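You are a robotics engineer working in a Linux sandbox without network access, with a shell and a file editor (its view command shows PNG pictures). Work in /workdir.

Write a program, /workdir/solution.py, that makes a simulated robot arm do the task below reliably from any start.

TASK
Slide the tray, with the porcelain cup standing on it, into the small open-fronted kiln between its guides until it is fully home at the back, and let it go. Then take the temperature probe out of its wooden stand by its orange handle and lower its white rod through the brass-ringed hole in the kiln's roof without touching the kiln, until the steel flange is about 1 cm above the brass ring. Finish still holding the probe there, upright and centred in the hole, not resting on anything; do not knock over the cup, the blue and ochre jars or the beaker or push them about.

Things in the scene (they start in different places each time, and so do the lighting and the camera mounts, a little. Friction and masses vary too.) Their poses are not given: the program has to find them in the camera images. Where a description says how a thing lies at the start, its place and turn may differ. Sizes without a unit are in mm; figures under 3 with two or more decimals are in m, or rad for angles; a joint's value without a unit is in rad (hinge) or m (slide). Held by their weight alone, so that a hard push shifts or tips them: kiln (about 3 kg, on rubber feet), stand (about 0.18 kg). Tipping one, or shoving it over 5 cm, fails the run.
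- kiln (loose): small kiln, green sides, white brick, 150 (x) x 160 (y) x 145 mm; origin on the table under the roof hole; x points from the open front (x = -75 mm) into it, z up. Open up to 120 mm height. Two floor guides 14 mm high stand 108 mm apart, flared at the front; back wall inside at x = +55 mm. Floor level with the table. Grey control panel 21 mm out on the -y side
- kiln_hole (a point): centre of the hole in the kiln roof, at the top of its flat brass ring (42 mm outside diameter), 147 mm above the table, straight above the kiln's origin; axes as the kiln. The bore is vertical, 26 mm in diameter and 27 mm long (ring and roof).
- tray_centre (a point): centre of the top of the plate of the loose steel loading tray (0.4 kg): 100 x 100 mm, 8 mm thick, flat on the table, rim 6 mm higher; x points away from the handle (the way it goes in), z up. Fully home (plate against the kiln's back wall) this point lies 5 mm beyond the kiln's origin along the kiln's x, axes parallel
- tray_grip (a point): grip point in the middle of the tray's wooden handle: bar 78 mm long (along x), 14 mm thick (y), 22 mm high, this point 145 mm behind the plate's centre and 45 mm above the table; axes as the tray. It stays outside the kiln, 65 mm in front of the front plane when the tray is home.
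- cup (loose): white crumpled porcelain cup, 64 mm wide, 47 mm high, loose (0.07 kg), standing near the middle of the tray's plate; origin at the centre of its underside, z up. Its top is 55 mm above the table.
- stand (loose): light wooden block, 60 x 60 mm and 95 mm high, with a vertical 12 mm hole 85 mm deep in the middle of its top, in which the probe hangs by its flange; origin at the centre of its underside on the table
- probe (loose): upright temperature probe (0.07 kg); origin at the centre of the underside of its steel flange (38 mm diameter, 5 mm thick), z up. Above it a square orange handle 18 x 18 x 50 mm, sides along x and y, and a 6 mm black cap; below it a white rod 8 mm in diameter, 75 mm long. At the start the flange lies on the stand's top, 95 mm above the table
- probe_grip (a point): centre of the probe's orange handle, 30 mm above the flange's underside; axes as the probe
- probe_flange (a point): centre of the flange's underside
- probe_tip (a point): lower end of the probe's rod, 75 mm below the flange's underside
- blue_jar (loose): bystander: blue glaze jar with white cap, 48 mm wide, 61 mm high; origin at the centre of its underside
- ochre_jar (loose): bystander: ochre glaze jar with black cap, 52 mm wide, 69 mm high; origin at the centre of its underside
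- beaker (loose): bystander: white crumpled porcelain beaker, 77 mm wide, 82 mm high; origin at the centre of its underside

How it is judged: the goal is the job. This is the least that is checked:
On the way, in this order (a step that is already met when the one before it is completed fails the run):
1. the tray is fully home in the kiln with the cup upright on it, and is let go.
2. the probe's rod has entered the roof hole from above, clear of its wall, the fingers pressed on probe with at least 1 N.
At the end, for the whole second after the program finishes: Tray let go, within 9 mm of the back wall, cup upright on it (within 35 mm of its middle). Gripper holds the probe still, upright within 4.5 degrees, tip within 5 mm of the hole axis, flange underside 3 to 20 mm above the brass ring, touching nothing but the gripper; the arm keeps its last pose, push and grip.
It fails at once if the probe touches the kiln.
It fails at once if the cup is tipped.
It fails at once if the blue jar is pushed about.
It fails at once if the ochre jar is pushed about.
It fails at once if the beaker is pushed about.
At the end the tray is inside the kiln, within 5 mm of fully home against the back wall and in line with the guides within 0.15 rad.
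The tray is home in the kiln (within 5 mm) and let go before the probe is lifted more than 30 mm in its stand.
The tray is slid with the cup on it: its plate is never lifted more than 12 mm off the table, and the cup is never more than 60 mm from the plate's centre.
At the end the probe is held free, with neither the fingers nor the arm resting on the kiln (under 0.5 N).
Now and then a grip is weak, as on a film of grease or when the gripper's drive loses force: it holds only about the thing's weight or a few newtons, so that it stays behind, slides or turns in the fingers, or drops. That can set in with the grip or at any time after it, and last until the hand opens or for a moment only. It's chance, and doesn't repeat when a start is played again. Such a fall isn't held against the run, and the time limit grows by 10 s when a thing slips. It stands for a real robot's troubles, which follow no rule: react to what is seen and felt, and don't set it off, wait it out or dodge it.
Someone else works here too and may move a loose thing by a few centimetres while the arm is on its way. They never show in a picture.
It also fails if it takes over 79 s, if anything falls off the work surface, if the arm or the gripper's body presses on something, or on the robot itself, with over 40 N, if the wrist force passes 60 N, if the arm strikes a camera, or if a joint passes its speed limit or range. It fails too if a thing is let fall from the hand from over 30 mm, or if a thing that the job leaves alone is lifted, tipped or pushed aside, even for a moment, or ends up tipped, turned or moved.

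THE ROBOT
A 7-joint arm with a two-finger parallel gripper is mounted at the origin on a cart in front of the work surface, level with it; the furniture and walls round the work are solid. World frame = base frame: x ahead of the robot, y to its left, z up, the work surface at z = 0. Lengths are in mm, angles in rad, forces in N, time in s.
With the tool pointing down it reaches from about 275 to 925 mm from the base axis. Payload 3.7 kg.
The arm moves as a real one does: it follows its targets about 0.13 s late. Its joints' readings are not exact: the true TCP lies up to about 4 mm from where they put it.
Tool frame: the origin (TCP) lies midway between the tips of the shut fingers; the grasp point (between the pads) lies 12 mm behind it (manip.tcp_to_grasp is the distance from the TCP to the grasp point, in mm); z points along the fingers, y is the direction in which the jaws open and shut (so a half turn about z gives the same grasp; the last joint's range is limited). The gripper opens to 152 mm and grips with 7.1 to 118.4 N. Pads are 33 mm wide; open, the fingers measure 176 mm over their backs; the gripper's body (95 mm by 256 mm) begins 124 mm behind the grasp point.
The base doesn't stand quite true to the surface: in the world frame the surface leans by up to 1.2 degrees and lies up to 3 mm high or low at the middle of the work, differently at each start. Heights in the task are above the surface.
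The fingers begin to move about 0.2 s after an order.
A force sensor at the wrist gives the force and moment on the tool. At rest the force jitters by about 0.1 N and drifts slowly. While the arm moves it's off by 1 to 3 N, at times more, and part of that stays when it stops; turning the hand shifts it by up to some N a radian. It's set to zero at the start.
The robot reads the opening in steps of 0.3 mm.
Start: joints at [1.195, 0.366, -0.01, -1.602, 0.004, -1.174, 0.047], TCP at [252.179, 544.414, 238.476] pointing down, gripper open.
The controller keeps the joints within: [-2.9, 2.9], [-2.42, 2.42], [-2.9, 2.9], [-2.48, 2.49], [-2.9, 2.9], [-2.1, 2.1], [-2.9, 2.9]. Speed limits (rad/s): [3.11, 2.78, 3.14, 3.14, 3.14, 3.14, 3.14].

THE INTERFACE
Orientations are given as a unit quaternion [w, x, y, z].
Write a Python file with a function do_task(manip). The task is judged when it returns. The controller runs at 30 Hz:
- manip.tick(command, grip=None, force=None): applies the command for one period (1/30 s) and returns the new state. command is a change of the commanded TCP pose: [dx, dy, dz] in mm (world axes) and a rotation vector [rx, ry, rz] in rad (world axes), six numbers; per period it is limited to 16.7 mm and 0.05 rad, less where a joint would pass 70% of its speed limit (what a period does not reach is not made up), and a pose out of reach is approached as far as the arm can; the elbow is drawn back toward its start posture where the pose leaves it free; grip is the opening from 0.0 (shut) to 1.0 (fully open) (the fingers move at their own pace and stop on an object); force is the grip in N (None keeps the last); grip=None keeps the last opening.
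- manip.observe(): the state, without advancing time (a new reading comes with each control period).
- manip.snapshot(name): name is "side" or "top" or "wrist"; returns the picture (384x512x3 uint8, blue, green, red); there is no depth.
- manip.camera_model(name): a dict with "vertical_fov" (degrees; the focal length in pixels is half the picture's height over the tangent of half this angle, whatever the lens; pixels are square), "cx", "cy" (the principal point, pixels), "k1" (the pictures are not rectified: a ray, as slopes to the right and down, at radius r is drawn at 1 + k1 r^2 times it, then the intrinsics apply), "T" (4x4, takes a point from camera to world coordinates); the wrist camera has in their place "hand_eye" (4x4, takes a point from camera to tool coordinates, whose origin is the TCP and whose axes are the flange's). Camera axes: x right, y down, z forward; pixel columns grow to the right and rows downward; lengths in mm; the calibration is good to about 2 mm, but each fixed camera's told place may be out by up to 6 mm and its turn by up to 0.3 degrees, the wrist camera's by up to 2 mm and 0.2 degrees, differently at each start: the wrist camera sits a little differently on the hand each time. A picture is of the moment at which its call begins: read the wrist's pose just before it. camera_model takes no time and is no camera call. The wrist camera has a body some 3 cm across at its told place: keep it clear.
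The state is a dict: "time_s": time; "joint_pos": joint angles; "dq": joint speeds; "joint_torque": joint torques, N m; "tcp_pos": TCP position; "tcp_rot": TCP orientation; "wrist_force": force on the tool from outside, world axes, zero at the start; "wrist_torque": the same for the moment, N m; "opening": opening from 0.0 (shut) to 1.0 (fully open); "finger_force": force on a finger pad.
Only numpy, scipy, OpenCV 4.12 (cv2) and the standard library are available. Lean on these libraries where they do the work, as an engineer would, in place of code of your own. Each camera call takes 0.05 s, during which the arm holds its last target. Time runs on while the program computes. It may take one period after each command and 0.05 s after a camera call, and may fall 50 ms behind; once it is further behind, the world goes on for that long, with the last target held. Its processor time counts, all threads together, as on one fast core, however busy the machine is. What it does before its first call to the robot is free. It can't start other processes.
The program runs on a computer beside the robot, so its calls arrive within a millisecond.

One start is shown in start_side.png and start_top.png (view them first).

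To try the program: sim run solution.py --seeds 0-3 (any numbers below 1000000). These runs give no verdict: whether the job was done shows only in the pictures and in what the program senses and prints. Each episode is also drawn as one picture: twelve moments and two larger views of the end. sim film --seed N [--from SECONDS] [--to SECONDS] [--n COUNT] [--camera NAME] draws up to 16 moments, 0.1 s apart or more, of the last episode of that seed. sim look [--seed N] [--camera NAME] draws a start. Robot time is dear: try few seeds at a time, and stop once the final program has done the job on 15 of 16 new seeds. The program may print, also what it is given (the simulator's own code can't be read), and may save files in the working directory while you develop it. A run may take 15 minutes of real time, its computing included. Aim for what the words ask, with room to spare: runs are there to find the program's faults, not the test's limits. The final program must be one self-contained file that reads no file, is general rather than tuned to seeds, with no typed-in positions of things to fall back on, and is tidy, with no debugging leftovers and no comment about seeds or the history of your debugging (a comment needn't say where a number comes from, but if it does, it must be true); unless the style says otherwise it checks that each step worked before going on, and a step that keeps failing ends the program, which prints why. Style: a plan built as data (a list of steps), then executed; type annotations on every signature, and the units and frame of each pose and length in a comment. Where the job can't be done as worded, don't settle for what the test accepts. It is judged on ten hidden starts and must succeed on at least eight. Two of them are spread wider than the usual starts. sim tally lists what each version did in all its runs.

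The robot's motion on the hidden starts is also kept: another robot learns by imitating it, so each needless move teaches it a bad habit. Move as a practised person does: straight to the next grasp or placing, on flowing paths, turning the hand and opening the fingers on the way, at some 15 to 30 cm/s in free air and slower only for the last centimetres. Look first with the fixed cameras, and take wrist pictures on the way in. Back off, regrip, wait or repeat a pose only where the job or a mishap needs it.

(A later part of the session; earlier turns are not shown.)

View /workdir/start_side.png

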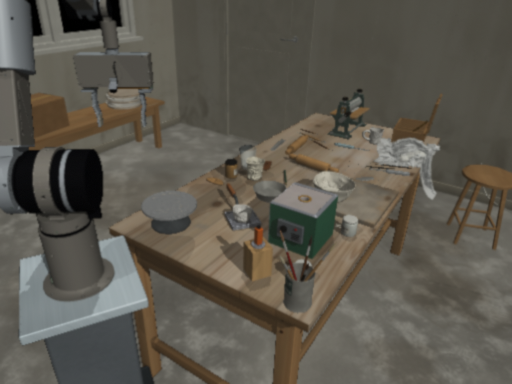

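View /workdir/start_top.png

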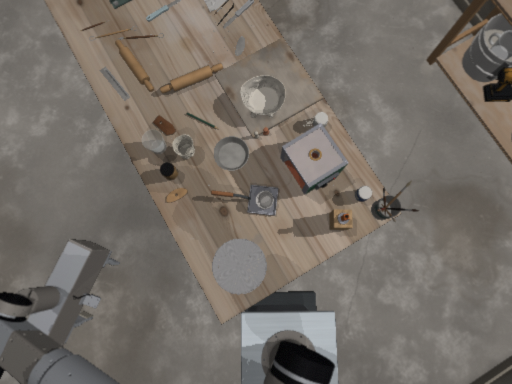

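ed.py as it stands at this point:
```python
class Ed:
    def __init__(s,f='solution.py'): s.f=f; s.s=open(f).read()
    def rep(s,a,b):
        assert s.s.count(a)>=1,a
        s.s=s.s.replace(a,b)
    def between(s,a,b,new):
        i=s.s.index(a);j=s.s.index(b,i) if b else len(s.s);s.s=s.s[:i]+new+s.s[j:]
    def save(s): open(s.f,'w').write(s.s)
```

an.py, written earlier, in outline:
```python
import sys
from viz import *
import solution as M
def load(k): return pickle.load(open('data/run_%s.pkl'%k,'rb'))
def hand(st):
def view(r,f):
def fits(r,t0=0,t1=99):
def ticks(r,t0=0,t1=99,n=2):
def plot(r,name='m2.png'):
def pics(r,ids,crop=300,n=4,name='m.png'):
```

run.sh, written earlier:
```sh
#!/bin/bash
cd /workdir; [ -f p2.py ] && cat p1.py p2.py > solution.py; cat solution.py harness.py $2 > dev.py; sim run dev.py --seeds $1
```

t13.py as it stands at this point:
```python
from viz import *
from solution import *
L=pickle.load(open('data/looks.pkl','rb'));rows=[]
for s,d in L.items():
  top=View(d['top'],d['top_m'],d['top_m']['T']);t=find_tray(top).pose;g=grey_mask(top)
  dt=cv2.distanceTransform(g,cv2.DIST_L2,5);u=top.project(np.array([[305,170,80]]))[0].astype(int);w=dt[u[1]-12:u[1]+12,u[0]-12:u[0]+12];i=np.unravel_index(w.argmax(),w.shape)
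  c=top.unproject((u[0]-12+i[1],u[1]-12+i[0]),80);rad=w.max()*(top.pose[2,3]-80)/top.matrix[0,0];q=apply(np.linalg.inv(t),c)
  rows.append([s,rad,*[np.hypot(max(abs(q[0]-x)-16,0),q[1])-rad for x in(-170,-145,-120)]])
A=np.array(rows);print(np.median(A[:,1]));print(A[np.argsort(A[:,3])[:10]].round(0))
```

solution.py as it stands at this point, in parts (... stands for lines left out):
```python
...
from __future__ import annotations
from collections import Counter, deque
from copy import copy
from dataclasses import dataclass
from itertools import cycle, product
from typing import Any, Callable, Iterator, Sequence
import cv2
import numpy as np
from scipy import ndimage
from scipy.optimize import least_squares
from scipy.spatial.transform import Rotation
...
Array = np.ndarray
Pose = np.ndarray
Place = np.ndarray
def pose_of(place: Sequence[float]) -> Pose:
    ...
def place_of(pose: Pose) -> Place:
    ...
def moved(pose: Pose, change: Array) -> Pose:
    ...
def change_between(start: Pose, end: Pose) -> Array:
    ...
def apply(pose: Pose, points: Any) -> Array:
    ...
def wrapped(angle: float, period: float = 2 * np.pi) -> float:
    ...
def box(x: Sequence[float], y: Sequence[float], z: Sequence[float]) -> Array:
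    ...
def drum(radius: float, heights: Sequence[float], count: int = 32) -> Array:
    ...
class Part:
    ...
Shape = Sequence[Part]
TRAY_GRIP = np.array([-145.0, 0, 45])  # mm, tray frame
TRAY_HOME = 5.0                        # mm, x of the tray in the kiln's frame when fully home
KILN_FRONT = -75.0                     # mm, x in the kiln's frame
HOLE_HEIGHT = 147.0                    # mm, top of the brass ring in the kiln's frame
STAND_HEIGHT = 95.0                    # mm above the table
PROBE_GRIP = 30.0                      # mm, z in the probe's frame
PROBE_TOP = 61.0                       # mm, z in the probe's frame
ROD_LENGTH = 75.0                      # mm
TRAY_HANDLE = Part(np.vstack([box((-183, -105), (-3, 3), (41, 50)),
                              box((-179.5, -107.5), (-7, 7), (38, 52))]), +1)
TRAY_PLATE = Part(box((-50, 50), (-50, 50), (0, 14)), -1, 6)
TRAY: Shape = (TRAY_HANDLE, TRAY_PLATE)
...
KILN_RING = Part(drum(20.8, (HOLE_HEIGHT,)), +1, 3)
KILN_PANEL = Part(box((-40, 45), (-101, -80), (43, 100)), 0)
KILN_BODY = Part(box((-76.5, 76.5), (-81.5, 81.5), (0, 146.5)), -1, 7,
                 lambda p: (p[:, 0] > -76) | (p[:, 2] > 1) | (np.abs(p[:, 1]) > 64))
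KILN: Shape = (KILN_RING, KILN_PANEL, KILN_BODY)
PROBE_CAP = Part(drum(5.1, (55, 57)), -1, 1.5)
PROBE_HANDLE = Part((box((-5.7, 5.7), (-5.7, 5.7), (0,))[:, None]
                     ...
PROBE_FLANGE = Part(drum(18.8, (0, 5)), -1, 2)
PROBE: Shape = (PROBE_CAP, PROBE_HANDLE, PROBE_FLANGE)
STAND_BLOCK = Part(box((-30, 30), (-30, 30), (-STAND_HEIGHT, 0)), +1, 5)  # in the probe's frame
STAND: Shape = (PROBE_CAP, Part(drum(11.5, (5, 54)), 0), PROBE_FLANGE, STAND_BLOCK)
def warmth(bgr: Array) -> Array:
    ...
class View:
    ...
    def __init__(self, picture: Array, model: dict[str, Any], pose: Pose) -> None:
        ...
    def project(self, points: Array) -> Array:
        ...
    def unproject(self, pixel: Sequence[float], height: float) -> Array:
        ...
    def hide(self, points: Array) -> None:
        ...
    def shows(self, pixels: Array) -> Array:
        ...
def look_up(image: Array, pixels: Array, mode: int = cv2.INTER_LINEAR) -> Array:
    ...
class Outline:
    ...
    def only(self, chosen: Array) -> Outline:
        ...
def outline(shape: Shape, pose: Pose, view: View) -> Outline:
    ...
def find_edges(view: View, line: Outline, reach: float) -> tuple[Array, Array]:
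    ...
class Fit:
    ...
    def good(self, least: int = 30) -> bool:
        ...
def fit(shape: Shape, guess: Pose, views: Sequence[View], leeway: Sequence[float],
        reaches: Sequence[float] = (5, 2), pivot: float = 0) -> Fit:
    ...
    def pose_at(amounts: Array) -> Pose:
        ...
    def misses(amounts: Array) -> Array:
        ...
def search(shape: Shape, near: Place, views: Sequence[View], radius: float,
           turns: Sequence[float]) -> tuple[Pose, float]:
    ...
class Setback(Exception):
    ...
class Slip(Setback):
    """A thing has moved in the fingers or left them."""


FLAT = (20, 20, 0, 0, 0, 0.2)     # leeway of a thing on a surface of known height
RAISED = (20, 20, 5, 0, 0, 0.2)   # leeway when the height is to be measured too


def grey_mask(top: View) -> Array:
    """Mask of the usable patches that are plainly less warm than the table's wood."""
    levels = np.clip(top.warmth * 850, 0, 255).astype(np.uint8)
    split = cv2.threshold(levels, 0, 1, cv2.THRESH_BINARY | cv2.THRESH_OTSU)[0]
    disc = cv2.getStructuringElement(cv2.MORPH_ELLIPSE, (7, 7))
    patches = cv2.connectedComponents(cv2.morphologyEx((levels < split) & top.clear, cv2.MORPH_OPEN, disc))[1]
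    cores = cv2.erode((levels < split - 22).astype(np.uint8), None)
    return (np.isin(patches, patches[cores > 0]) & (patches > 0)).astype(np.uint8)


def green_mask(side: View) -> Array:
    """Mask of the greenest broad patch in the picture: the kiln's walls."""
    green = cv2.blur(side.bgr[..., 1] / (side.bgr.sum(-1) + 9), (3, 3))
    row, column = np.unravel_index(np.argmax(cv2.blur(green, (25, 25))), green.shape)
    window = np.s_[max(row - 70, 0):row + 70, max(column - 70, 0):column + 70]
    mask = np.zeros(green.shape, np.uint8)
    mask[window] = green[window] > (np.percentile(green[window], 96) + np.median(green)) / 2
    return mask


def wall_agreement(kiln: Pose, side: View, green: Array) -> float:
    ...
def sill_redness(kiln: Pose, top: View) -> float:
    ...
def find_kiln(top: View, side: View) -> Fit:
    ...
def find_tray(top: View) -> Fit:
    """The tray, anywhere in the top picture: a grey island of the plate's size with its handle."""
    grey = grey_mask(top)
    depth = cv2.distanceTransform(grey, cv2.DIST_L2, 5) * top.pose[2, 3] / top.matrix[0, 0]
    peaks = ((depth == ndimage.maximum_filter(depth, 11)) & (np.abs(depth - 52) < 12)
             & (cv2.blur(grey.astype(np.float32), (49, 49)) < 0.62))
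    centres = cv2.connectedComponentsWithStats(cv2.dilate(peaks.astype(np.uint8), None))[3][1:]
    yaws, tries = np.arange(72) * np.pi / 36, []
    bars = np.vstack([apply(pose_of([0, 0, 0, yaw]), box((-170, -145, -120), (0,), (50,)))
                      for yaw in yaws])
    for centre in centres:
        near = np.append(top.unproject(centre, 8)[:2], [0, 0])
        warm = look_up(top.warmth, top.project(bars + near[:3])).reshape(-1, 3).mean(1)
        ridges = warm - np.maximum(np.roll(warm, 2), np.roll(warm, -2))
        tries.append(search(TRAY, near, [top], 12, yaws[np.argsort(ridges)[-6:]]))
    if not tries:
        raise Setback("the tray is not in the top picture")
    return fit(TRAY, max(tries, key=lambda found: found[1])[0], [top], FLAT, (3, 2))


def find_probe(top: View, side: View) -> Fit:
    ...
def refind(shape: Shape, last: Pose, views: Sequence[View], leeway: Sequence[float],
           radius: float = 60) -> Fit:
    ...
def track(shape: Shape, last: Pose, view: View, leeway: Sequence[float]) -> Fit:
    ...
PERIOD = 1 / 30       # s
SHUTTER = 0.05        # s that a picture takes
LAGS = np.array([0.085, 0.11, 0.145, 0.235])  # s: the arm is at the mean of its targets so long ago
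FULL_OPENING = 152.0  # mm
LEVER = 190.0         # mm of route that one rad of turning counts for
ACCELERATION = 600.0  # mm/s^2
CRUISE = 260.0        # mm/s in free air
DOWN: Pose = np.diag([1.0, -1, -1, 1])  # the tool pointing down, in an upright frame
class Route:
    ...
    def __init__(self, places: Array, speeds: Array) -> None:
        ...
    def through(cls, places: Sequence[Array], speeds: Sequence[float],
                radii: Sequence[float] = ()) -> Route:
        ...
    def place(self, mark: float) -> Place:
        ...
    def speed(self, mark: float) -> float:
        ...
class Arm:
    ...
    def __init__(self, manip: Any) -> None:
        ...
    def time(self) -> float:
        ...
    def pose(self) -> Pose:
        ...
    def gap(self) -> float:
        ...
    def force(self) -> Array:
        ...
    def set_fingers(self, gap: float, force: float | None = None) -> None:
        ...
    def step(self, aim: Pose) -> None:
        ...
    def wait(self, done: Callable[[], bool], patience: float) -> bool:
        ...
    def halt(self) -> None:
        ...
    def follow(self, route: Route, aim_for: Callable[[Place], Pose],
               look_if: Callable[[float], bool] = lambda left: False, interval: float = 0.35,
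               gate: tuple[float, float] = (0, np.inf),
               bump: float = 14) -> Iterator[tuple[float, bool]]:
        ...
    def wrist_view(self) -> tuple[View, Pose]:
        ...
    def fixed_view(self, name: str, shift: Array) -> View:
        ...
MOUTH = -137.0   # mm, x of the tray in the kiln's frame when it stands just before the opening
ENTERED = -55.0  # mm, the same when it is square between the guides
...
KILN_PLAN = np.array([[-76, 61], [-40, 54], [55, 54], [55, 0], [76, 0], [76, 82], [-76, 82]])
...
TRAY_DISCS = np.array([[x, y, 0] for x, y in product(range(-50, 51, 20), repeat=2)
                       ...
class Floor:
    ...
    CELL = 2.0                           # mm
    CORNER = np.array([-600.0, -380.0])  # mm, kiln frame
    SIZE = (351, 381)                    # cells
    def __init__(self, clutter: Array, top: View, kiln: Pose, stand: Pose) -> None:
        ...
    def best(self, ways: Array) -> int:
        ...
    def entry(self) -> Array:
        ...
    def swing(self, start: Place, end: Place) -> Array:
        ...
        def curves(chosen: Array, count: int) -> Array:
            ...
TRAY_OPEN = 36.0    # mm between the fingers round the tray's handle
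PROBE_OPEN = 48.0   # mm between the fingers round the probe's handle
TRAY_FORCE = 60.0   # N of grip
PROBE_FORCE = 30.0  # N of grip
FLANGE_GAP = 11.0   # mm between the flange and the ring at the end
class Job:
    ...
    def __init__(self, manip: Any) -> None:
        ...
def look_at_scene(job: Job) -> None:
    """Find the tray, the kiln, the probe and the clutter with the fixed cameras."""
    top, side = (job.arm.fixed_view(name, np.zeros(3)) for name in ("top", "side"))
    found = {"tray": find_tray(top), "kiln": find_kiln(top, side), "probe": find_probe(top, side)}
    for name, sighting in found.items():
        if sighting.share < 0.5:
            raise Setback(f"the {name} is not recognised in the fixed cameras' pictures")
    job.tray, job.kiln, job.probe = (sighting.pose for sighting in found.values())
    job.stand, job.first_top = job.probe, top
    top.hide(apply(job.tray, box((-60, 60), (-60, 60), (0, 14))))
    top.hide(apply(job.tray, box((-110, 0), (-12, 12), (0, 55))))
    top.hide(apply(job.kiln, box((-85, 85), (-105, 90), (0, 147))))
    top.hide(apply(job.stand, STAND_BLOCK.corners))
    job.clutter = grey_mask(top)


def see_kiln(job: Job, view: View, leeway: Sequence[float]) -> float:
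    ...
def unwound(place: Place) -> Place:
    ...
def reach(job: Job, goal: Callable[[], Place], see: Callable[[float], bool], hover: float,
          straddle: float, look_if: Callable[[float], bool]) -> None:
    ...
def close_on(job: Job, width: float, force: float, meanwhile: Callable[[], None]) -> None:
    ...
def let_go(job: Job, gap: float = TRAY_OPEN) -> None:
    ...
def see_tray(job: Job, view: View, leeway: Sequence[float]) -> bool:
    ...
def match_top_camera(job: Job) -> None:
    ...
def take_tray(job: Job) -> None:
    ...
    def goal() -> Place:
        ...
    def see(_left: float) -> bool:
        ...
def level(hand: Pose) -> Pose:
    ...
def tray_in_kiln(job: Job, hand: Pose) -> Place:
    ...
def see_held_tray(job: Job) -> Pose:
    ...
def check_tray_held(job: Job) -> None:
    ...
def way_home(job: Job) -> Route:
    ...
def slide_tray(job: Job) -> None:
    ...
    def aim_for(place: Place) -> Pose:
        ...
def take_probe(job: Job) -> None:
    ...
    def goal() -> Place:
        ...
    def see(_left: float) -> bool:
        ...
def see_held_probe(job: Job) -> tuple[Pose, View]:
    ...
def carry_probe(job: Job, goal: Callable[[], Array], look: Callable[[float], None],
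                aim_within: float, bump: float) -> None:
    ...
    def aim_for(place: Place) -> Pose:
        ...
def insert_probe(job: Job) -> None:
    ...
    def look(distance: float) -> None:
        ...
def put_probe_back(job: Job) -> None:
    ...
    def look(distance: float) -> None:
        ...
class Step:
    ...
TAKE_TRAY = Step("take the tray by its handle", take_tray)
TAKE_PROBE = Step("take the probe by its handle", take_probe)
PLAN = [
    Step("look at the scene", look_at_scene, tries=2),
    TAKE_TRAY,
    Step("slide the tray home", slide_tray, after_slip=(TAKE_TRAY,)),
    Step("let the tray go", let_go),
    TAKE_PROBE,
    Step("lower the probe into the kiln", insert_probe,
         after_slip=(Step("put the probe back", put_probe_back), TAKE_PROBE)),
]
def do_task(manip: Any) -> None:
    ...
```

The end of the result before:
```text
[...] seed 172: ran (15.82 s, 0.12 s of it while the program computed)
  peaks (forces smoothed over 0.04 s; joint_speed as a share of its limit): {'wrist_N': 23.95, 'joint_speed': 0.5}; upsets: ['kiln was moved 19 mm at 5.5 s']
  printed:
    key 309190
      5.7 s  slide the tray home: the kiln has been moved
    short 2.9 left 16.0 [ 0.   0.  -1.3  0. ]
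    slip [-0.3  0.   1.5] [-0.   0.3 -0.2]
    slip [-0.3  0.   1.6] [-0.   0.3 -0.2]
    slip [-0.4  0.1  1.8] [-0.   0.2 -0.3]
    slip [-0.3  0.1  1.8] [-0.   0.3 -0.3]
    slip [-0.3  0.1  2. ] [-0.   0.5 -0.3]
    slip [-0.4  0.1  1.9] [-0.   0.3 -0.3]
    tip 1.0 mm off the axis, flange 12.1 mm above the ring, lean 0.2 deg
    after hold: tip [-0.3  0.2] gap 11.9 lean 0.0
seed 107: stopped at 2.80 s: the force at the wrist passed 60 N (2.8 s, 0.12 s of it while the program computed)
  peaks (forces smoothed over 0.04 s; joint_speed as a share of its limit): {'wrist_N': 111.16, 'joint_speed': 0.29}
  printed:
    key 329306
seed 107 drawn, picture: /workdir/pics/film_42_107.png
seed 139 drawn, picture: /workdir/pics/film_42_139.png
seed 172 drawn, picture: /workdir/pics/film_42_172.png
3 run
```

```bash
cd /workdir; python3 - <<'E'
from ed import *
e=Ed()
e.between("def grey_mask","def green_mask",'''def table_masks(top: View) -> tuple[Array, Array]:
    """Masks of the table, and of the usable patches that are plainly less warm than its wood."""
    levels = np.clip(top.warmth * 850, 0, 255).astype(np.uint8)
    split = cv2.threshold(levels, 0, 1, cv2.THRESH_BINARY | cv2.THRESH_OTSU)[0]
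    disc = cv2.getStructuringElement(cv2.MORPH_ELLIPSE, (7, 7))
    wood = cv2.morphologyEx((levels >= split).astype(np.uint8), cv2.MORPH_OPEN, disc)
    rim = max(cv2.findContours(wood, cv2.RETR_EXTERNAL, cv2.CHAIN_APPROX_SIMPLE)[0], key=cv2.contourArea)
    table = cv2.erode(cv2.fillConvexPoly(0 * wood, cv2.convexHull(rim), 1), disc)
    patches = cv2.connectedComponents(cv2.morphologyEx((levels < split) & top.clear, cv2.MORPH_OPEN, disc))[1]
    cores = cv2.erode((levels < split - 22).astype(np.uint8), None)
    return table, (np.isin(patches, patches[cores > 0]) & (patches > 0)).astype(np.uint8)


''')
e.rep("job.clutter = grey_mask(top)","job.clutter = np.bitwise_and(*table_masks(top))")
e.rep("grey = grey_mask(top)","grey = table_masks(top)[1]")
e.save()
E
cat > t13.py <<'E'
from an import *
from solution import *
r=load(329306) if os.path.exists('data/run_329306.pkl') else None
if r: ticks(r,2.6,3,1)
L=pickle.load(open('data/looks.pkl','rb'));L.update({i:d for i,d in enumerate(starts())});rows=[];ims={}
class Man:
  def __init__(s,d):s.d=d
  def observe(s):return dict(time_s=0,tcp_rot=[0,1,0,0],tcp_pos=[0,0,0])
  def snapshot(s,n):return s.d[n]
  def camera_model(s,n):return s.d[n+'_m']
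for s,d in L.items():
  j=Job(Man(d))
  try: look_at_scene(j)
  except Setback as e: print(s,e);continue
  fl=Floor(j.clutter,j.first_top,j.kiln,j.stand);T=np.linalg.inv(j.kiln)@j.tray
  cm=lambda p:ndimage.map_coordinates(fl.room,((apply(T,p)[:,:2]-fl.CORNER)/2).T,order=1).min()
  rows.append([s,*[cm(box((x-16,x,x+16),(0,),(0,))) for x in(-165,-145,-125)],*[cm(box((x-16,x,x+16),(-62,62),(0,))) for x in(-30,0,30)]])
  im=d['top'].copy();im[j.clutter>0]=im[j.clutter>0]*[1,.6,1];im=cv2.resize(im,None,fx=2,fy=2,interpolation=cv2.INTER_CUBIC)[180:640,250:850].copy();cv2.putText(im,str(s),(5,20),0,.7,(0,255,255),2);ims[s]=im
A=np.array(rows);A=A[np.argsort(A[:,2])];print(A[:14].round(0));sheet([ims[int(i)] for i in A[:9,0]],3)
# wheel height from two cameras
d=starts()[0];top,side=[View(d[c],d[c+'_m'],d[c+'_m']['T']) for c in('top','side')]
for z in(60,70,80,90):
  f=fit((Part(drum(88,(z,)),-1),),pose_of([305,170,0,0]),[top],(20,20,0,0,0,0));g=fit((Part(drum(88,(z,)),-1),),f.pose,[side],(20,20,0,0,0,0),(8,4,2));print(z,f.pose[:2,3],g.pose[:2,3],g.share)
E
OMP_NUM_THREADS=1 python3 t13.py
```

View /workdir/m.png

```text
207 the kiln is not recognised in the fixed cameras' pictures
[[110.   0.   0. 142.  44.  40.  40.]
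 [157.   0.   0.   0.  22.  19.  20.]
 [187.   0.   0. 146.  41.  31.  27.]
 [107.   8.   9.  10.  21.  50.  80.]
 [183.  17.  16.  17.  56.  36.  20.]
 [134.  23.  22.  21.   5.  26.  55.]
 [125.  35.  33.  31.   5.  27.  55.]
 [177.  35.  36.  36.  23.  48.  38.]
 [179.  37.  36.  36.  20.  41.  21.]
 [  4.  38.  39.  40.  54.  81. 101.]
 [105.  52.  45.  40.   3.  11.  37.]
 [208.  51.  48.  48.  12.  32.  57.]
 [184.  49.  48.  48.  22.  46.  56.]
 [155.  56.  50.  46.   3.  15.  38.]]
60 [300.05 168.64] [315.39 192.08] 0.49557522123893805
70 [301.56 168.02] [312.27 174.37] 0.5309734513274337
80 [303.33 167.06] [309.01 156.64] 0.584070796460177
90 [304.16 166.35] [305.75 138.5 ] 0.672566371681416
```

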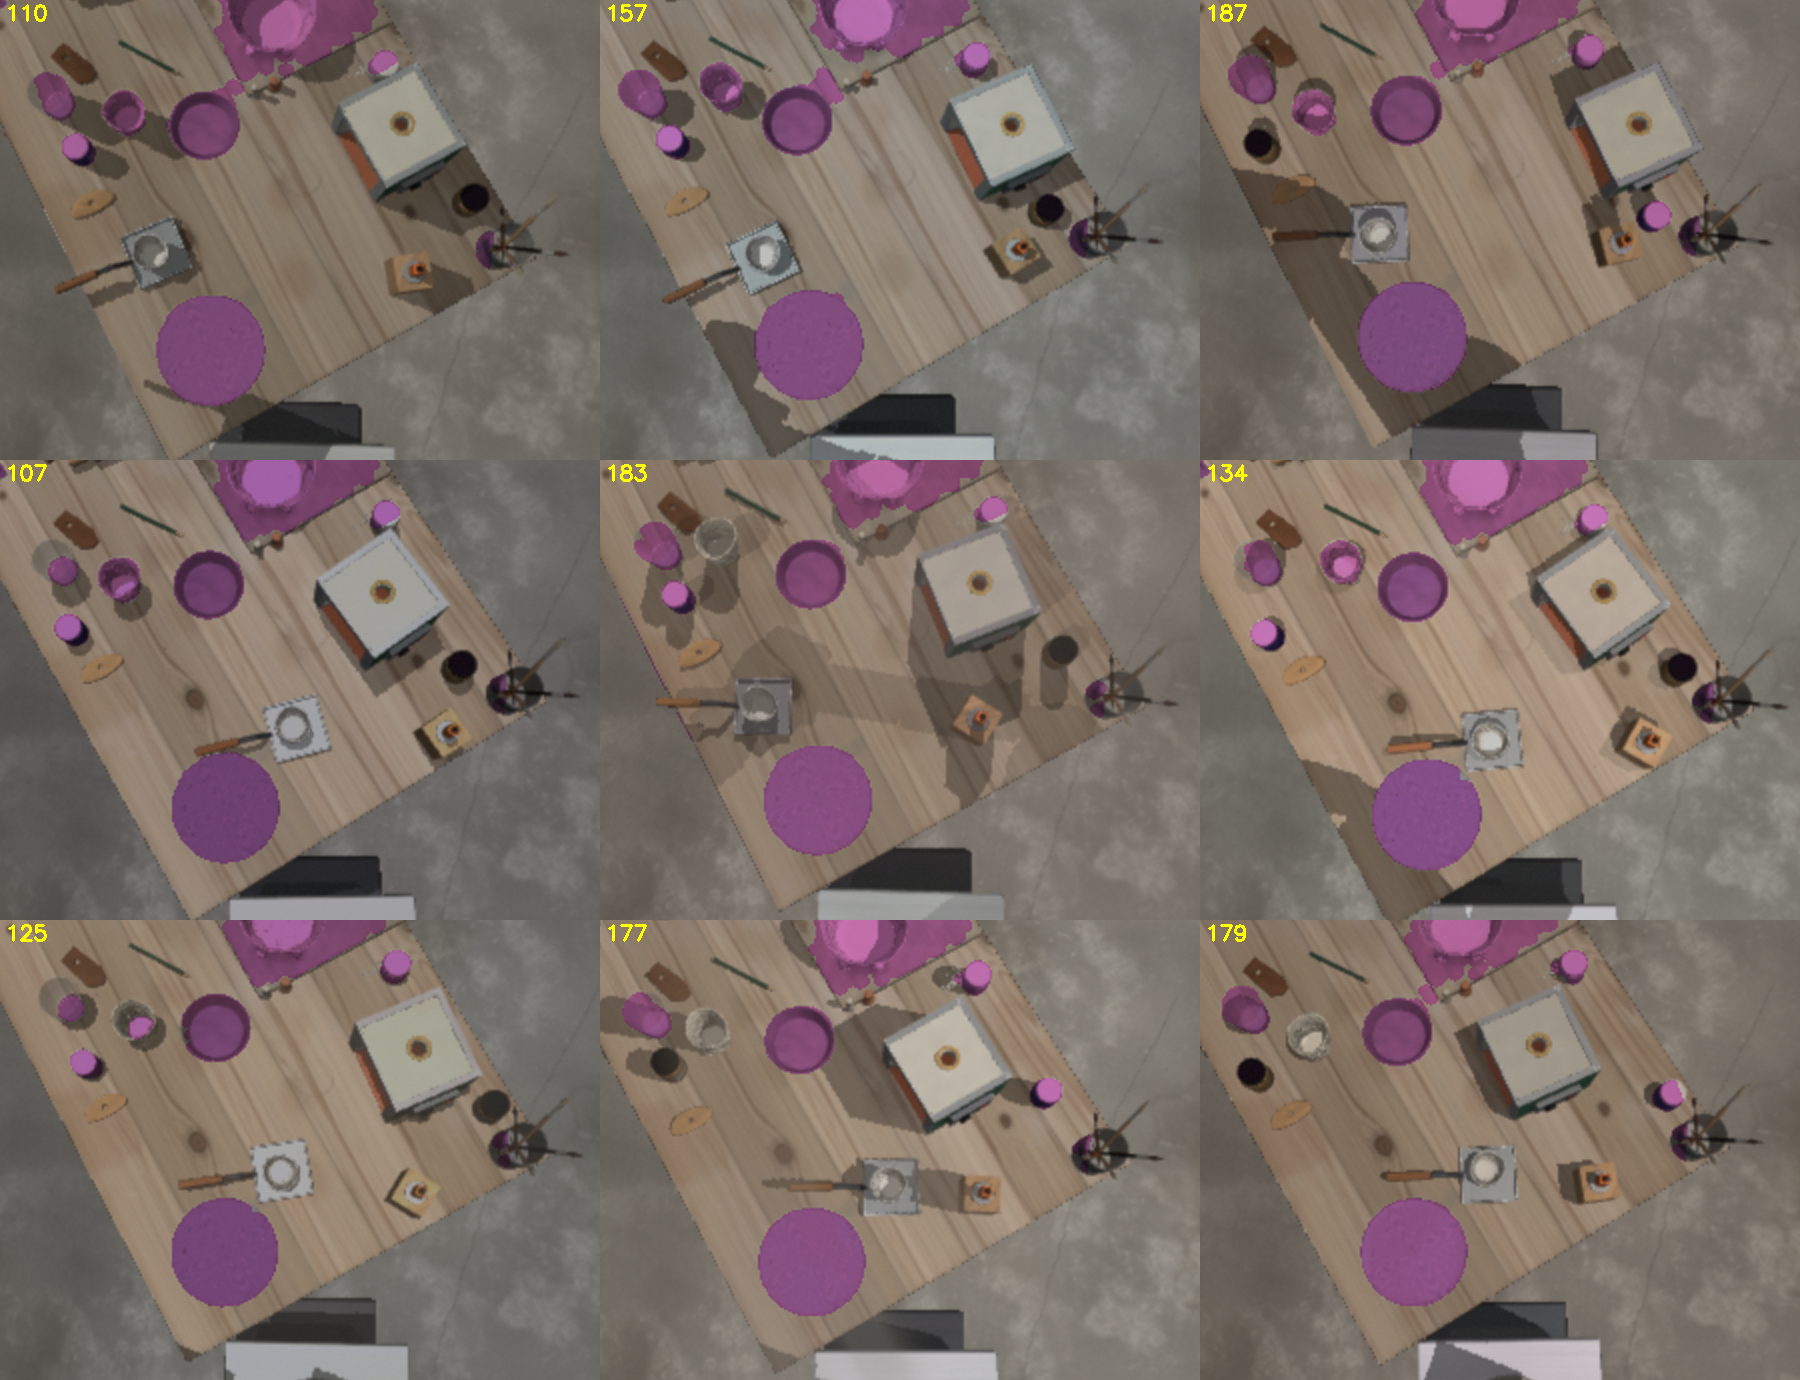

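```bash
cd /workdir && wc solution.py && sed -n 1,520p solution.py
```

```bash
cd /workdir && sed -n 520,1200p solution.py
```

```bash
cd /workdir && cat harness.py run.sh t10.py t13.py an.py viz.py util.py; ls; sim tally
```

```text
 1067  6683 52132 solution.py
"""Slide the tray into the kiln, then hold the temperature probe in the kiln's roof hole.

Units: lengths in mm, angles in rad, forces in N, times in s, picture places in pixels.
A Pose is a 4x4 matrix that takes points from a thing's own frame to the frame named where it is
used (the world if none is named). A Place is an upright pose, [x, y, z, yaw], in the world.
The tray's frame here has its origin on the table under the plate's centre; the kiln's and the
probe's frames are the task's.
"""
from __future__ import annotations

from collections import Counter, deque
from copy import copy
from dataclasses import dataclass
from itertools import cycle, product
from typing import Any, Callable, Iterator, Sequence

import cv2
import numpy as np
from scipy import ndimage
from scipy.optimize import least_squares
from scipy.spatial.transform import Rotation

cv2.setNumThreads(1)

Array = np.ndarray
Pose = np.ndarray
Place = np.ndarray


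# ---------------------------------------------------------------- geometry

def pose_of(place: Sequence[float]) -> Pose:
    """The pose of a place [mm, mm, mm, rad]."""
    x, y, z, yaw = place
    c, s = np.cos(yaw), np.sin(yaw)
    return np.array([[c, -s, 0, x], [s, c, 0, y], [0, 0, 1, z], [0, 0, 0, 1.0]])


def place_of(pose: Pose) -> Place:
    """The place [mm, mm, mm, rad] of a pose; its lean is left out."""
    return np.append(pose[:3, 3], np.arctan2(pose[1, 0], pose[0, 0]))


def moved(pose: Pose, change: Array) -> Pose:
    """A pose shifted by change[:3] (mm) and turned in place by change[3:] (rad), parent axes."""
    result = pose.copy()
    result[:3, :3] = cv2.Rodrigues(change[3:])[0] @ pose[:3, :3]
    result[:3, 3] += change[:3]
    return result


def change_between(start: Pose, end: Pose) -> Array:
    """The change [mm x 3, rad x 3, parent axes] that moves one pose to another."""
    turn = Rotation.from_matrix(end[:3, :3] @ start[:3, :3].T).as_rotvec()
    return np.append(end[:3, 3] - start[:3, 3], turn)


def apply(pose: Pose, points: Any) -> Array:
    """Points (mm) of a pose's own frame, in its parent frame."""
    return np.asarray(points, float) @ pose[:3, :3].T + pose[:3, 3]


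def wrapped(angle: float, period: float = 2 * np.pi) -> float:
    """An angle (rad) brought within half a period of zero."""
    return (angle + period / 2) % period - period / 2


def box(x: Sequence[float], y: Sequence[float], z: Sequence[float]) -> Array:
    """Corners (mm) of the box with these extents."""
    return np.array(list(product(x, y, z)), float)


def drum(radius: float, heights: Sequence[float], count: int = 32) -> Array:
    """Points (mm) round the z axis at each of the heights."""
    angles = np.linspace(0, 2 * np.pi, count, endpoint=False)
    return np.array([[radius * np.cos(a), radius * np.sin(a), z] for z in heights for a in angles])


# ---------------------------------------------------------------- the things' shapes

@dataclass(frozen=True)
class Part:
    """A convex part of a thing. A thing lists its parts so that earlier ones hide later ones."""
    corners: Array      # mm, the thing's frame
    warmer: int         # +1 redder than what is round it, -1 bluer, 0 if it only hides others
    spacing: float = 4  # mm between the points taken on its outline, as seen from the camera
    keep: Callable[[Array], Array] | None = None  # which outline points (mm, own frame) count


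Shape = Sequence[Part]

TRAY_GRIP = np.array([-145.0, 0, 45])  # mm, tray frame
TRAY_HOME = 5.0                        # mm, x of the tray in the kiln's frame when fully home
KILN_FRONT = -75.0                     # mm, x in the kiln's frame
HOLE_HEIGHT = 147.0                    # mm, top of the brass ring in the kiln's frame
STAND_HEIGHT = 95.0                    # mm above the table
PROBE_GRIP = 30.0                      # mm, z in the probe's frame
PROBE_TOP = 61.0                       # mm, z in the probe's frame
ROD_LENGTH = 75.0                      # mm

TRAY_HANDLE = Part(np.vstack([box((-183, -105), (-3, 3), (41, 50)),
                              box((-179.5, -107.5), (-7, 7), (38, 52))]), +1)
TRAY_PLATE = Part(box((-50, 50), (-50, 50), (0, 14)), -1, 6)
TRAY: Shape = (TRAY_HANDLE, TRAY_PLATE)

# The kiln's steel trim stands 1.5 mm proud of its walls and roof.
KILN_RING = Part(drum(20.8, (HOLE_HEIGHT,)), +1, 3)
KILN_PANEL = Part(box((-40, 45), (-101, -80), (43, 100)), 0)
KILN_BODY = Part(box((-76.5, 76.5), (-81.5, 81.5), (0, 146.5)), -1, 7,
                 lambda p: (p[:, 0] > -76) | (p[:, 2] > 1) | (np.abs(p[:, 1]) > 64))
KILN: Shape = (KILN_RING, KILN_PANEL, KILN_BODY)

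PROBE_CAP = Part(drum(5.1, (55, 57)), -1, 1.5)
PROBE_HANDLE = Part((box((-5.7, 5.7), (-5.7, 5.7), (0,))[:, None]
                     + np.vstack([drum(3.1, (7, 51.5), 8), drum(2.1, (53.5,), 8)])).reshape(-1, 3), +1, 1.5)
PROBE_FLANGE = Part(drum(18.8, (0, 5)), -1, 2)
PROBE: Shape = (PROBE_CAP, PROBE_HANDLE, PROBE_FLANGE)
STAND_BLOCK = Part(box((-30, 30), (-30, 30), (-STAND_HEIGHT, 0)), +1, 5)  # in the probe's frame
STAND: Shape = (PROBE_CAP, Part(drum(11.5, (5, 54)), 0), PROBE_FLANGE, STAND_BLOCK)


# ---------------------------------------------------------------- vision

def warmth(bgr: Array) -> Array:
    """Red against blue, from -1 to 1; a shadow hardly changes it."""
    return (bgr[..., 2] - bgr[..., 0]) / (bgr[..., 2] + bgr[..., 0] + 6)


class View:
    """A picture and the camera that took it."""

    def __init__(self, picture: Array, model: dict[str, Any], pose: Pose) -> None:
        """pose: the camera's pose in the world."""
        self.bgr = picture.astype(np.float32)
        self.warmth = warmth(self.bgr)
        self.pose = pose
        focal = picture.shape[0] / 2 / np.tan(np.radians(model["vertical_fov"]) / 2)
        self.matrix = np.array([[focal, 0, model["cx"]], [0, focal, model["cy"]], [0, 0, 1]])
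        self.lens = np.array([model["k1"], 0, 0, 0])
        self.clear = np.zeros(picture.shape[:2], np.uint8)  # 1 where the picture may be used
        self.clear[3:-3, 3:-3] = 1

    def project(self, points: Array) -> Array:
        """Pixels of world points (mm)."""
        local = (points - self.pose[:3, 3]) @ self.pose[:3, :3]
        slopes = local[:, :2] / np.maximum(local[:, 2:], 1)
        stretch = 1 + self.lens[0] * np.minimum((slopes ** 2).sum(1, keepdims=True), 4)
        return slopes * stretch * self.matrix[0, 0] + self.matrix[:2, 2]

    def unproject(self, pixel: Sequence[float], height: float) -> Array:
        """The world point (mm) that a pixel shows at a height (mm)."""
        slopes = cv2.undistortPoints(np.array([[pixel]], float), self.matrix, self.lens).ravel()
        ray = self.pose[:3, :3] @ np.append(slopes, 1)
        return self.pose[:3, 3] + ray * (height - self.pose[2, 3]) / ray[2]

    def hide(self, points: Array) -> None:
        """Leave out the pixels covered by the convex body with these world corners (mm)."""
        hull = cv2.convexHull(np.round(self.project(points)).astype(np.int32))
        cv2.fillConvexPoly(self.clear, hull, 0)

    def shows(self, pixels: Array) -> Array:
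        """Whether each pixel may be used."""
        return look_up(self.clear, pixels, cv2.INTER_NEAREST).ravel() > 0


def look_up(image: Array, pixels: Array, mode: int = cv2.INTER_LINEAR) -> Array:
    """An image's values at a list or a table of pixels; zero outside it."""
    table = pixels if pixels.ndim == 3 else pixels[:, None]
    return cv2.remap(image, table.astype(np.float32), None, mode)


@dataclass
class Outline:
    """Points of a thing's outline in one view."""
    points: Array   # mm, the thing's frame
    pixels: Array
    normals: Array  # unit vectors in the picture, from the redder side to the bluer

    def only(self, chosen: Array) -> Outline:
        return Outline(self.points[chosen], self.pixels[chosen], self.normals[chosen])


def outline(shape: Shape, pose: Pose, view: View) -> Outline:
    """The outline that a thing at a world pose would have in a view."""
    found, in_front = [], []
    for part in shape:
        world = apply(pose, part.corners)
        corners = view.project(world)
        hull = cv2.convexHull(corners.astype(np.float32), returnPoints=False).ravel()
        after = np.roll(hull, -1)
        side = corners[after] - corners[hull]
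        outward = side[:, ::-1] * [1, -1] / (np.linalg.norm(side, axis=1, keepdims=True) + 1e-9)
        if part.warmer:
            edges = part.corners[after] - part.corners[hull]
            mm_per_pixel = np.linalg.norm(world[0] - view.pose[:3, 3]) / view.matrix[0, 0]
            ends = np.append(0, np.cumsum(np.linalg.norm(side, axis=1))) * mm_per_pixel
            along = np.interp(np.arange(part.spacing / 2, ends[-1], part.spacing),
                              ends, np.arange(len(ends)))
            index = along.astype(int)
            points = part.corners[hull[index]] + edges[index] * (along - index)[:, None]
            pixels = view.project(apply(pose, points))
            chosen = part.keep(points) if part.keep else np.ones(len(points), bool)
            for start, normal in in_front:
                chosen &= (pixels @ normal.T - (start * normal).sum(1)).max(1) > 1.5
            found.append((points[chosen], pixels[chosen], outward[index[chosen]] * part.warmer))
        in_front.append((corners[hull], outward))
    return Outline(*(np.vstack(column) for column in zip(*found)))


def find_edges(view: View, line: Outline, reach: float) -> tuple[Array, Array]:
    """How far (pixels, within reach) along each normal the colour edge lies, and if there is one."""
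    steps = np.arange(-reach - 2, reach + 2.1, 0.5)
    rays = line.pixels[:, None] + steps[:, None] * line.normals[:, None]
    beside = line.normals[:, None, ::-1] * [0.7, -0.7]
    colours = (look_up(view.bgr, rays + beside) + look_up(view.bgr, rays - beside)) / 2
    warm = warmth(colours)
    fall = warm[:, 2:-6] - warm[:, 6:-2]
    best = np.argmax(np.minimum(fall, 0.1 + fall / 4) / (1 + (steps[4:-4] / reach) ** 2), axis=1)
    rows, window = np.arange(len(best))[:, None], best[:, None] + np.arange(9)
    warm, light = warm[rows, window], colours[rows, window][..., ::2].sum(-1) + 6
    # A blurred edge takes its hue from the brighter side, so the two sides are unmixed.
    red = np.maximum(warm - warm[:, -1:], 0) * light[:, -1:]
    blue = np.maximum(warm[:, :1] - warm, 0) * light[:, :1]
    offsets = steps[best] + np.trapezoid(red / (red + blue + 1e-6), dx=0.5, axis=1)
    return offsets, warm[:, 0] - warm[:, -1] > 0.04


@dataclass
class Fit:
    """Where a thing is seen."""
    pose: Pose      # world
    matched: int    # outline points that lie on an edge of the picture
    share: float    # their share of the outline points in view

    def good(self, least: int = 30) -> bool:
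        """Whether enough of the outline, and at least so many points, matched to trust it."""
        return self.matched >= least and self.share >= 0.6


def fit(shape: Shape, guess: Pose, views: Sequence[View], leeway: Sequence[float],
        reaches: Sequence[float] = (5, 2), pivot: float = 0) -> Fit:
    """Lay a thing's outline on the pictures' edges, starting from a world pose.

    leeway: the guess's likely error along (mm) and about (rad) the thing's own axes; 0 fixes one.
    reaches: how far (pixels) the edges are looked for in each round.
    pivot: where (mm) on its z axis the thing turns.
    """
    scale = np.eye(6)[:, np.nonzero(leeway)[0]] * np.array(leeway, float)[:, None]
    sights: list[tuple[View, Outline]] = []

    def pose_at(amounts: Array) -> Pose:
        return guess @ moved(pose_of([0, 0, pivot, 0]), scale @ amounts) @ pose_of([0, 0, -pivot, 0])

    def misses(amounts: Array) -> Array:
        pose = pose_at(amounts)
        return np.concatenate(
            [((view.project(apply(pose, line.points)) - line.pixels) * line.normals).sum(1)
             for view, line in sights] + [amounts])

    amounts, in_view = np.zeros(scale.shape[1]), 0
    for reach in reaches:
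        sights, in_view = [], 0
        for view in views:
            line = outline(shape, pose_at(amounts), view)
            line = line.only(view.shows(line.pixels))
            if len(line.pixels):
                offsets, found = find_edges(view, line, reach)
                line.pixels += line.normals * offsets[:, None]
                in_view += len(found)
                sights += [(view, line.only(found))] if found.any() else []
        if not sights:
            return Fit(guess, 0, 0.0)
        now = misses(amounts)
        slopes = np.stack([misses(amounts + d) - now for d in np.eye(len(amounts)) / 100], 1) * 100
        amounts += least_squares(lambda step: now + slopes @ step, 0 * amounts, lambda _: slopes.copy(),
                                 loss="cauchy", f_scale=reach / 4, max_nfev=8).x
    matched = int((np.abs(misses(amounts)[:-len(amounts)]) < 1).sum())
    return Fit(pose_at(amounts), matched, matched / in_view)


def search(shape: Shape, near: Place, views: Sequence[View], radius: float,
           turns: Sequence[float]) -> tuple[Pose, float]:
    """The best-matching world pose within a radius (mm) of a place and turns (rad); its score."""
    grid = np.arange(-radius, radius + 1, 4.0)
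    shifts = np.array(np.meshgrid(grid, grid)).reshape(2, -1)
    scores = np.zeros((len(turns), shifts.shape[1]))
    for view, (row, turn) in product(views, enumerate(turns)):
        pose = pose_of(near + [0, 0, 0, turn])
        line = outline(shape, pose, view).only(np.s_[::2])
        points = apply(pose, line.points)
        slopes = np.stack([view.project(points + step) - line.pixels for step in np.eye(3)[:2]], 1)
        pixels = (line.pixels[:, None] + shifts.T @ slopes).astype(np.float32)
        gap = (line.normals * max(1.5, 3 * np.abs(slopes).max()))[:, None].astype(np.float32)
        fall = look_up(view.warmth, pixels - gap) - look_up(view.warmth, pixels + gap)
        clear = look_up(view.clear, pixels, cv2.INTER_NEAREST)
        scores[row] += (np.clip(fall, -0.1, 0.2) * clear).mean(0)
    row, column = np.unravel_index(np.argmax(scores), scores.shape)
    return pose_of(near + [*shifts[:, column], 0, turns[row]]), float(scores[row, column])


class Setback(Exception):
    """A step did not work; the message says why."""


class Slip(Setback):
    """A thing has moved in the fingers or left them."""


FLAT = (20, 20, 0, 0, 0, 0.2)     # leeway of a thing on a surface of known height
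RAISED = (20, 20, 5, 0, 0, 0.2)   # leeway when the height is to be measured too


def table_masks(top: View) -> tuple[Array, Array]:
    """Masks of the table, and of the usable patches that are plainly less warm than its wood."""
    levels = np.clip(top.warmth * 850, 0, 255).astype(np.uint8)
    split = cv2.threshold(levels, 0, 1, cv2.THRESH_BINARY | cv2.THRESH_OTSU)[0]
    disc = cv2.getStructuringElement(cv2.MORPH_ELLIPSE, (7, 7))
    wood = cv2.morphologyEx((levels >= split).astype(np.uint8), cv2.MORPH_OPEN, disc)
    rim = max(cv2.findContours(wood, cv2.RETR_EXTERNAL, cv2.CHAIN_APPROX_SIMPLE)[0], key=cv2.contourArea)
    table = cv2.erode(cv2.fillConvexPoly(0 * wood, cv2.convexHull(rim), 1), disc)
    patches = cv2.connectedComponents(cv2.morphologyEx((levels < split) & top.clear, cv2.MORPH_OPEN, disc))[1]
    cores = cv2.erode((levels < split - 22).astype(np.uint8), None)
    return table, (np.isin(patches, patches[cores > 0]) & (patches > 0)).astype(np.uint8)


def green_mask(side: View) -> Array:
    """Mask of the greenest broad patch in the picture: the kiln's walls."""
    green = cv2.blur(side.bgr[..., 1] / (side.bgr.sum(-1) + 9), (3, 3))
    row, column = np.unravel_index(np.argmax(cv2.blur(green, (25, 25))), green.shape)
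    window = np.s_[max(row - 70, 0):row + 70, max(column - 70, 0):column + 70]
    mask = np.zeros(green.shape, np.uint8)
    mask[window] = green[window] > (np.percentile(green[window], 96) + np.median(green)) / 2
    return mask


def wall_agreement(kiln: Pose, side: View, green: Array) -> float:
    """How well the walls facing the camera are green, bar the open front and the control panel."""
    eye = apply(np.linalg.inv(kiln), side.pose[:3, 3])
    along, up = np.linspace(-60, 60, 9), np.linspace(20, 120, 6)
    ends = box((np.copysign(75, eye[0]),), along, up)
    sides = box(along, (np.copysign(85, eye[1]),), up)
    panel = (sides[:, 1] < 0) & (np.abs(sides[:, 0]) < 42) & (np.abs(sides[:, 2] - 72) < 30)
    seen = look_up(green, side.project(apply(kiln, np.vstack([ends, sides]))), cv2.INTER_NEAREST)
    return float(np.mean(seen.ravel() == np.append(ends[:, 0] > 0, ~panel)))


def sill_redness(kiln: Pose, top: View) -> float:
    """Red against green where the kiln's red floor should show at its open front."""
    sill = apply(kiln, box((-70,), np.linspace(-45, 45, 7), (0,)))
    _, green, red = look_up(top.bgr, top.project(sill))[:, 0].T
    return float(np.median((red - green) / (red + green + 6)))


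def find_kiln(top: View, side: View) -> Fit:
    """The kiln, anywhere in the fixed cameras' pictures, as the top camera places it."""
    green = green_mask(side)
    wall = side.unproject(np.median(np.argwhere(green), axis=0)[::-1], 70)[:2]
    away = wall - side.pose[:2, 3]
    near = np.append(wall + 70 * away / np.linalg.norm(away), [0, 0])
    rough, _ = search(KILN, near, [top], 60, np.arange(24) * np.pi / 24)
    fits = [fit(KILN, rough @ pose_of([0, 0, 0, quarter * np.pi / 2]), [top], FLAT, (4, 2))
            for quarter in range(4)]
    return max(fits, key=lambda found: found.share + wall_agreement(found.pose, side, green)
               + 3 * sill_redness(found.pose, top))


def find_tray(top: View) -> Fit:
    """The tray, anywhere in the top picture: a grey island of the plate's size with its handle."""
    grey = table_masks(top)[1]
    depth = cv2.distanceTransform(grey, cv2.DIST_L2, 5) * top.pose[2, 3] / top.matrix[0, 0]
    peaks = ((depth == ndimage.maximum_filter(depth, 11)) & (np.abs(depth - 52) < 12)
             & (cv2.blur(grey.astype(np.float32), (49, 49)) < 0.62))
    centres = cv2.connectedComponentsWithStats(cv2.dilate(peaks.astype(np.uint8), None))[3][1:]
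    yaws, tries = np.arange(72) * np.pi / 36, []
    bars = np.vstack([apply(pose_of([0, 0, 0, yaw]), box((-170, -145, -120), (0,), (50,)))
                      for yaw in yaws])
    for centre in centres:
        near = np.append(top.unproject(centre, 8)[:2], [0, 0])
        warm = look_up(top.warmth, top.project(bars + near[:3])).reshape(-1, 3).mean(1)
        ridges = warm - np.maximum(np.roll(warm, 2), np.roll(warm, -2))
        tries.append(search(TRAY, near, [top], 12, yaws[np.argsort(ridges)[-6:]]))
    if not tries:
        raise Setback("the tray is not in the top picture")
    return fit(TRAY, max(tries, key=lambda found: found[1])[0], [top], FLAT, (3, 2))


def find_probe(top: View, side: View) -> Fit:
    """The probe in its stand, anywhere in the fixed cameras' pictures; the turn is the stand's."""
    orange = cv2.blur(side.warmth, (5, 11))
    shape, tries = (*PROBE, STAND_BLOCK), []
    for _ in range(3):
        pixel = cv2.minMaxLoc(orange)[3]
        cv2.circle(orange, pixel, 14, 0, -1)
        near = np.append(side.unproject(pixel, STAND_HEIGHT + PROBE_GRIP)[:2], [STAND_HEIGHT, 0])
        tries.append(search(shape, near, [top], 48, np.arange(6) * np.pi / 12))
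    return fit(shape, max(tries, key=lambda found: found[1])[0], [top], FLAT, (3, 2))


def refind(shape: Shape, last: Pose, views: Sequence[View], leeway: Sequence[float],
           radius: float = 60) -> Fit:
    """A thing that may have been moved within a radius (mm) of its last world pose."""
    rough, _ = search(shape, place_of(last), views, radius, np.linspace(-0.3, 0.3, 7))
    return fit(shape, rough, views, leeway, (4, 2))


def track(shape: Shape, last: Pose, view: View, leeway: Sequence[float]) -> Fit:
    """A thing at its last world pose or, failing that, a few centimetres from it."""
    found = fit(shape, last, [view], leeway, (10, 4, 2) if view.pose[2, 3] < 700 else (4, 2))
    if found.share >= 0.8:
        return found
    return max(found, refind(shape, last, [view], leeway), key=lambda each: each.matched)


# ---------------------------------------------------------------- motion

PERIOD = 1 / 30       # s
SHUTTER = 0.05        # s that a picture takes
LAGS = np.array([0.085, 0.11, 0.145, 0.235])  # s: the arm is at the mean of its targets so long ago
FULL_OPENING = 152.0  # mm
LEVER = 190.0         # mm of route that one rad of turning counts for
ACCELERATION = 600.0  # mm/s^2
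CRUISE = 260.0        # mm/s in free air
DOWN: Pose = np.diag([1.0, -1, -1, 1])  # the tool pointing down, in an upright frame


class Route:
    """A line of places with the speed (mm/s) allowed at each."""

    def __init__(self, places: Array, speeds: Array) -> None:
        metric = places * [1, 1, 1, LEVER]
        steps = np.diff(metric, axis=0)
        lengths = np.maximum(np.linalg.norm(steps[:, :3], axis=1), np.abs(steps[:, 3]))
        marks = np.append(0, np.cumsum(lengths + 1e-6))
        self.length = float(marks[-1])  # mm
        self.marks = np.linspace(0, self.length, int(self.length / 2) + 3)
        self.places = np.stack([np.interp(self.marks, marks, axis) for axis in places.T], 1)
        heading = np.gradient(self.places[:, :3], self.marks, axis=0)
        bend = np.linalg.norm(np.gradient(heading, self.marks, axis=0), axis=1)
        limits = np.minimum(np.interp(self.marks, marks, speeds) ** 2,
                            1.5 * ACCELERATION / (bend + 1e-9))
        limits[-1] = 0
        braking = 2 * ACCELERATION * self.marks
        self.squares = np.minimum.accumulate((limits + braking)[::-1])[::-1] - braking

    @classmethod
    def through(cls, places: Sequence[Array], speeds: Sequence[float],
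                radii: Sequence[float] = ()) -> Route:
        """Straight legs through places, each corner rounded over its radius (mm).

        speeds (mm/s): one for each place; between them the speed changes evenly.
        """
        points, limits = [places[0]], [speeds[0]]
        t = np.linspace(0, 1, 60)[:, None]
        for i, radius in enumerate(radii, 1):
            legs = [places[i - 1] - places[i], places[i + 1] - places[i]]
            shares = [1 if i == 1 else 0.5, 1 if i == len(radii) else 0.5]
            before, after = (leg * min(share, radius / (np.linalg.norm(leg[:3]) + 1e-9))
                             for leg, share in zip(legs, shares))
            points += list(places[i] + before * (1 - t) ** 2 + after * t ** 2)
            limits += [speeds[i]] * len(t)
        return cls(np.array(points + [places[-1]]), np.array(limits + [speeds[-1]]))

    def place(self, mark: float) -> Place:
        """The place so far (mm) along the route."""
        return np.array([np.interp(mark, self.marks, axis) for axis in self.places.T])

    def speed(self, mark: float) -> float:
        """The speed (mm/s) allowed so far (mm) along the route."""
        return float(np.sqrt(max(np.interp(mark, self.marks, self.squares), 0)))


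class Arm:
    """The robot, steered by absolute TCP poses in the world."""

    def __init__(self, manip: Any) -> None:
        self.manip = manip
        self.state = manip.observe()
        self.aim = self.pose                # where the TCP is wanted
        self.sent = self.pose               # the pose that the commands so far add up to
        self.miss = np.zeros(6)             # mm, rad: the aim of one lag ago less the reading
        self.trail = deque([np.append(self.time, np.zeros(6))], maxlen=24)  # s, and the aim's travel
        self.order: tuple[float | None, float | None] = (None, None)

    @property
    def time(self) -> float:
        return float(self.state["time_s"])

    @property
    def pose(self) -> Pose:
        """The TCP's pose in the world, as the joints give it."""
        pose = np.eye(4)
        pose[:3, :3] = Rotation.from_quat(self.state["tcp_rot"], scalar_first=True).as_matrix()
        pose[:3, 3] = self.state["tcp_pos"]
        return pose

    @property
    def gap(self) -> float:
        """The fingers' opening (mm)."""
        return float(self.state["opening"]) * FULL_OPENING

    @property
    def force(self) -> Array:
        """The force on the tool (N, world axes)."""
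        return np.array(self.state["wrist_force"])

    def set_fingers(self, gap: float, force: float | None = None) -> None:
        """Order an opening (mm) and a grip (N) with the next period."""
        self.order = (gap / FULL_OPENING, force)

    def step(self, aim: Pose) -> None:
        """Run one period towards a TCP pose in the world."""
        command = change_between(self.sent, aim)
        command /= max(1, np.linalg.norm(command[:3]) / 16.5, np.linalg.norm(command[3:]) / 0.049)
        self.state = self.manip.tick(command, *self.order)
        before = self.trail[-1][1:]
        travel = before + change_between(self.aim, aim)
        self.trail.extend([np.append(self.time - PERIOD, before), np.append(self.time, travel)])
        self.aim, self.sent = aim, moved(self.sent, command)
        times, *axes = np.array(self.trail).T
        expected = np.array([np.interp(self.time - LAGS, times, axis).mean() for axis in axes])
```

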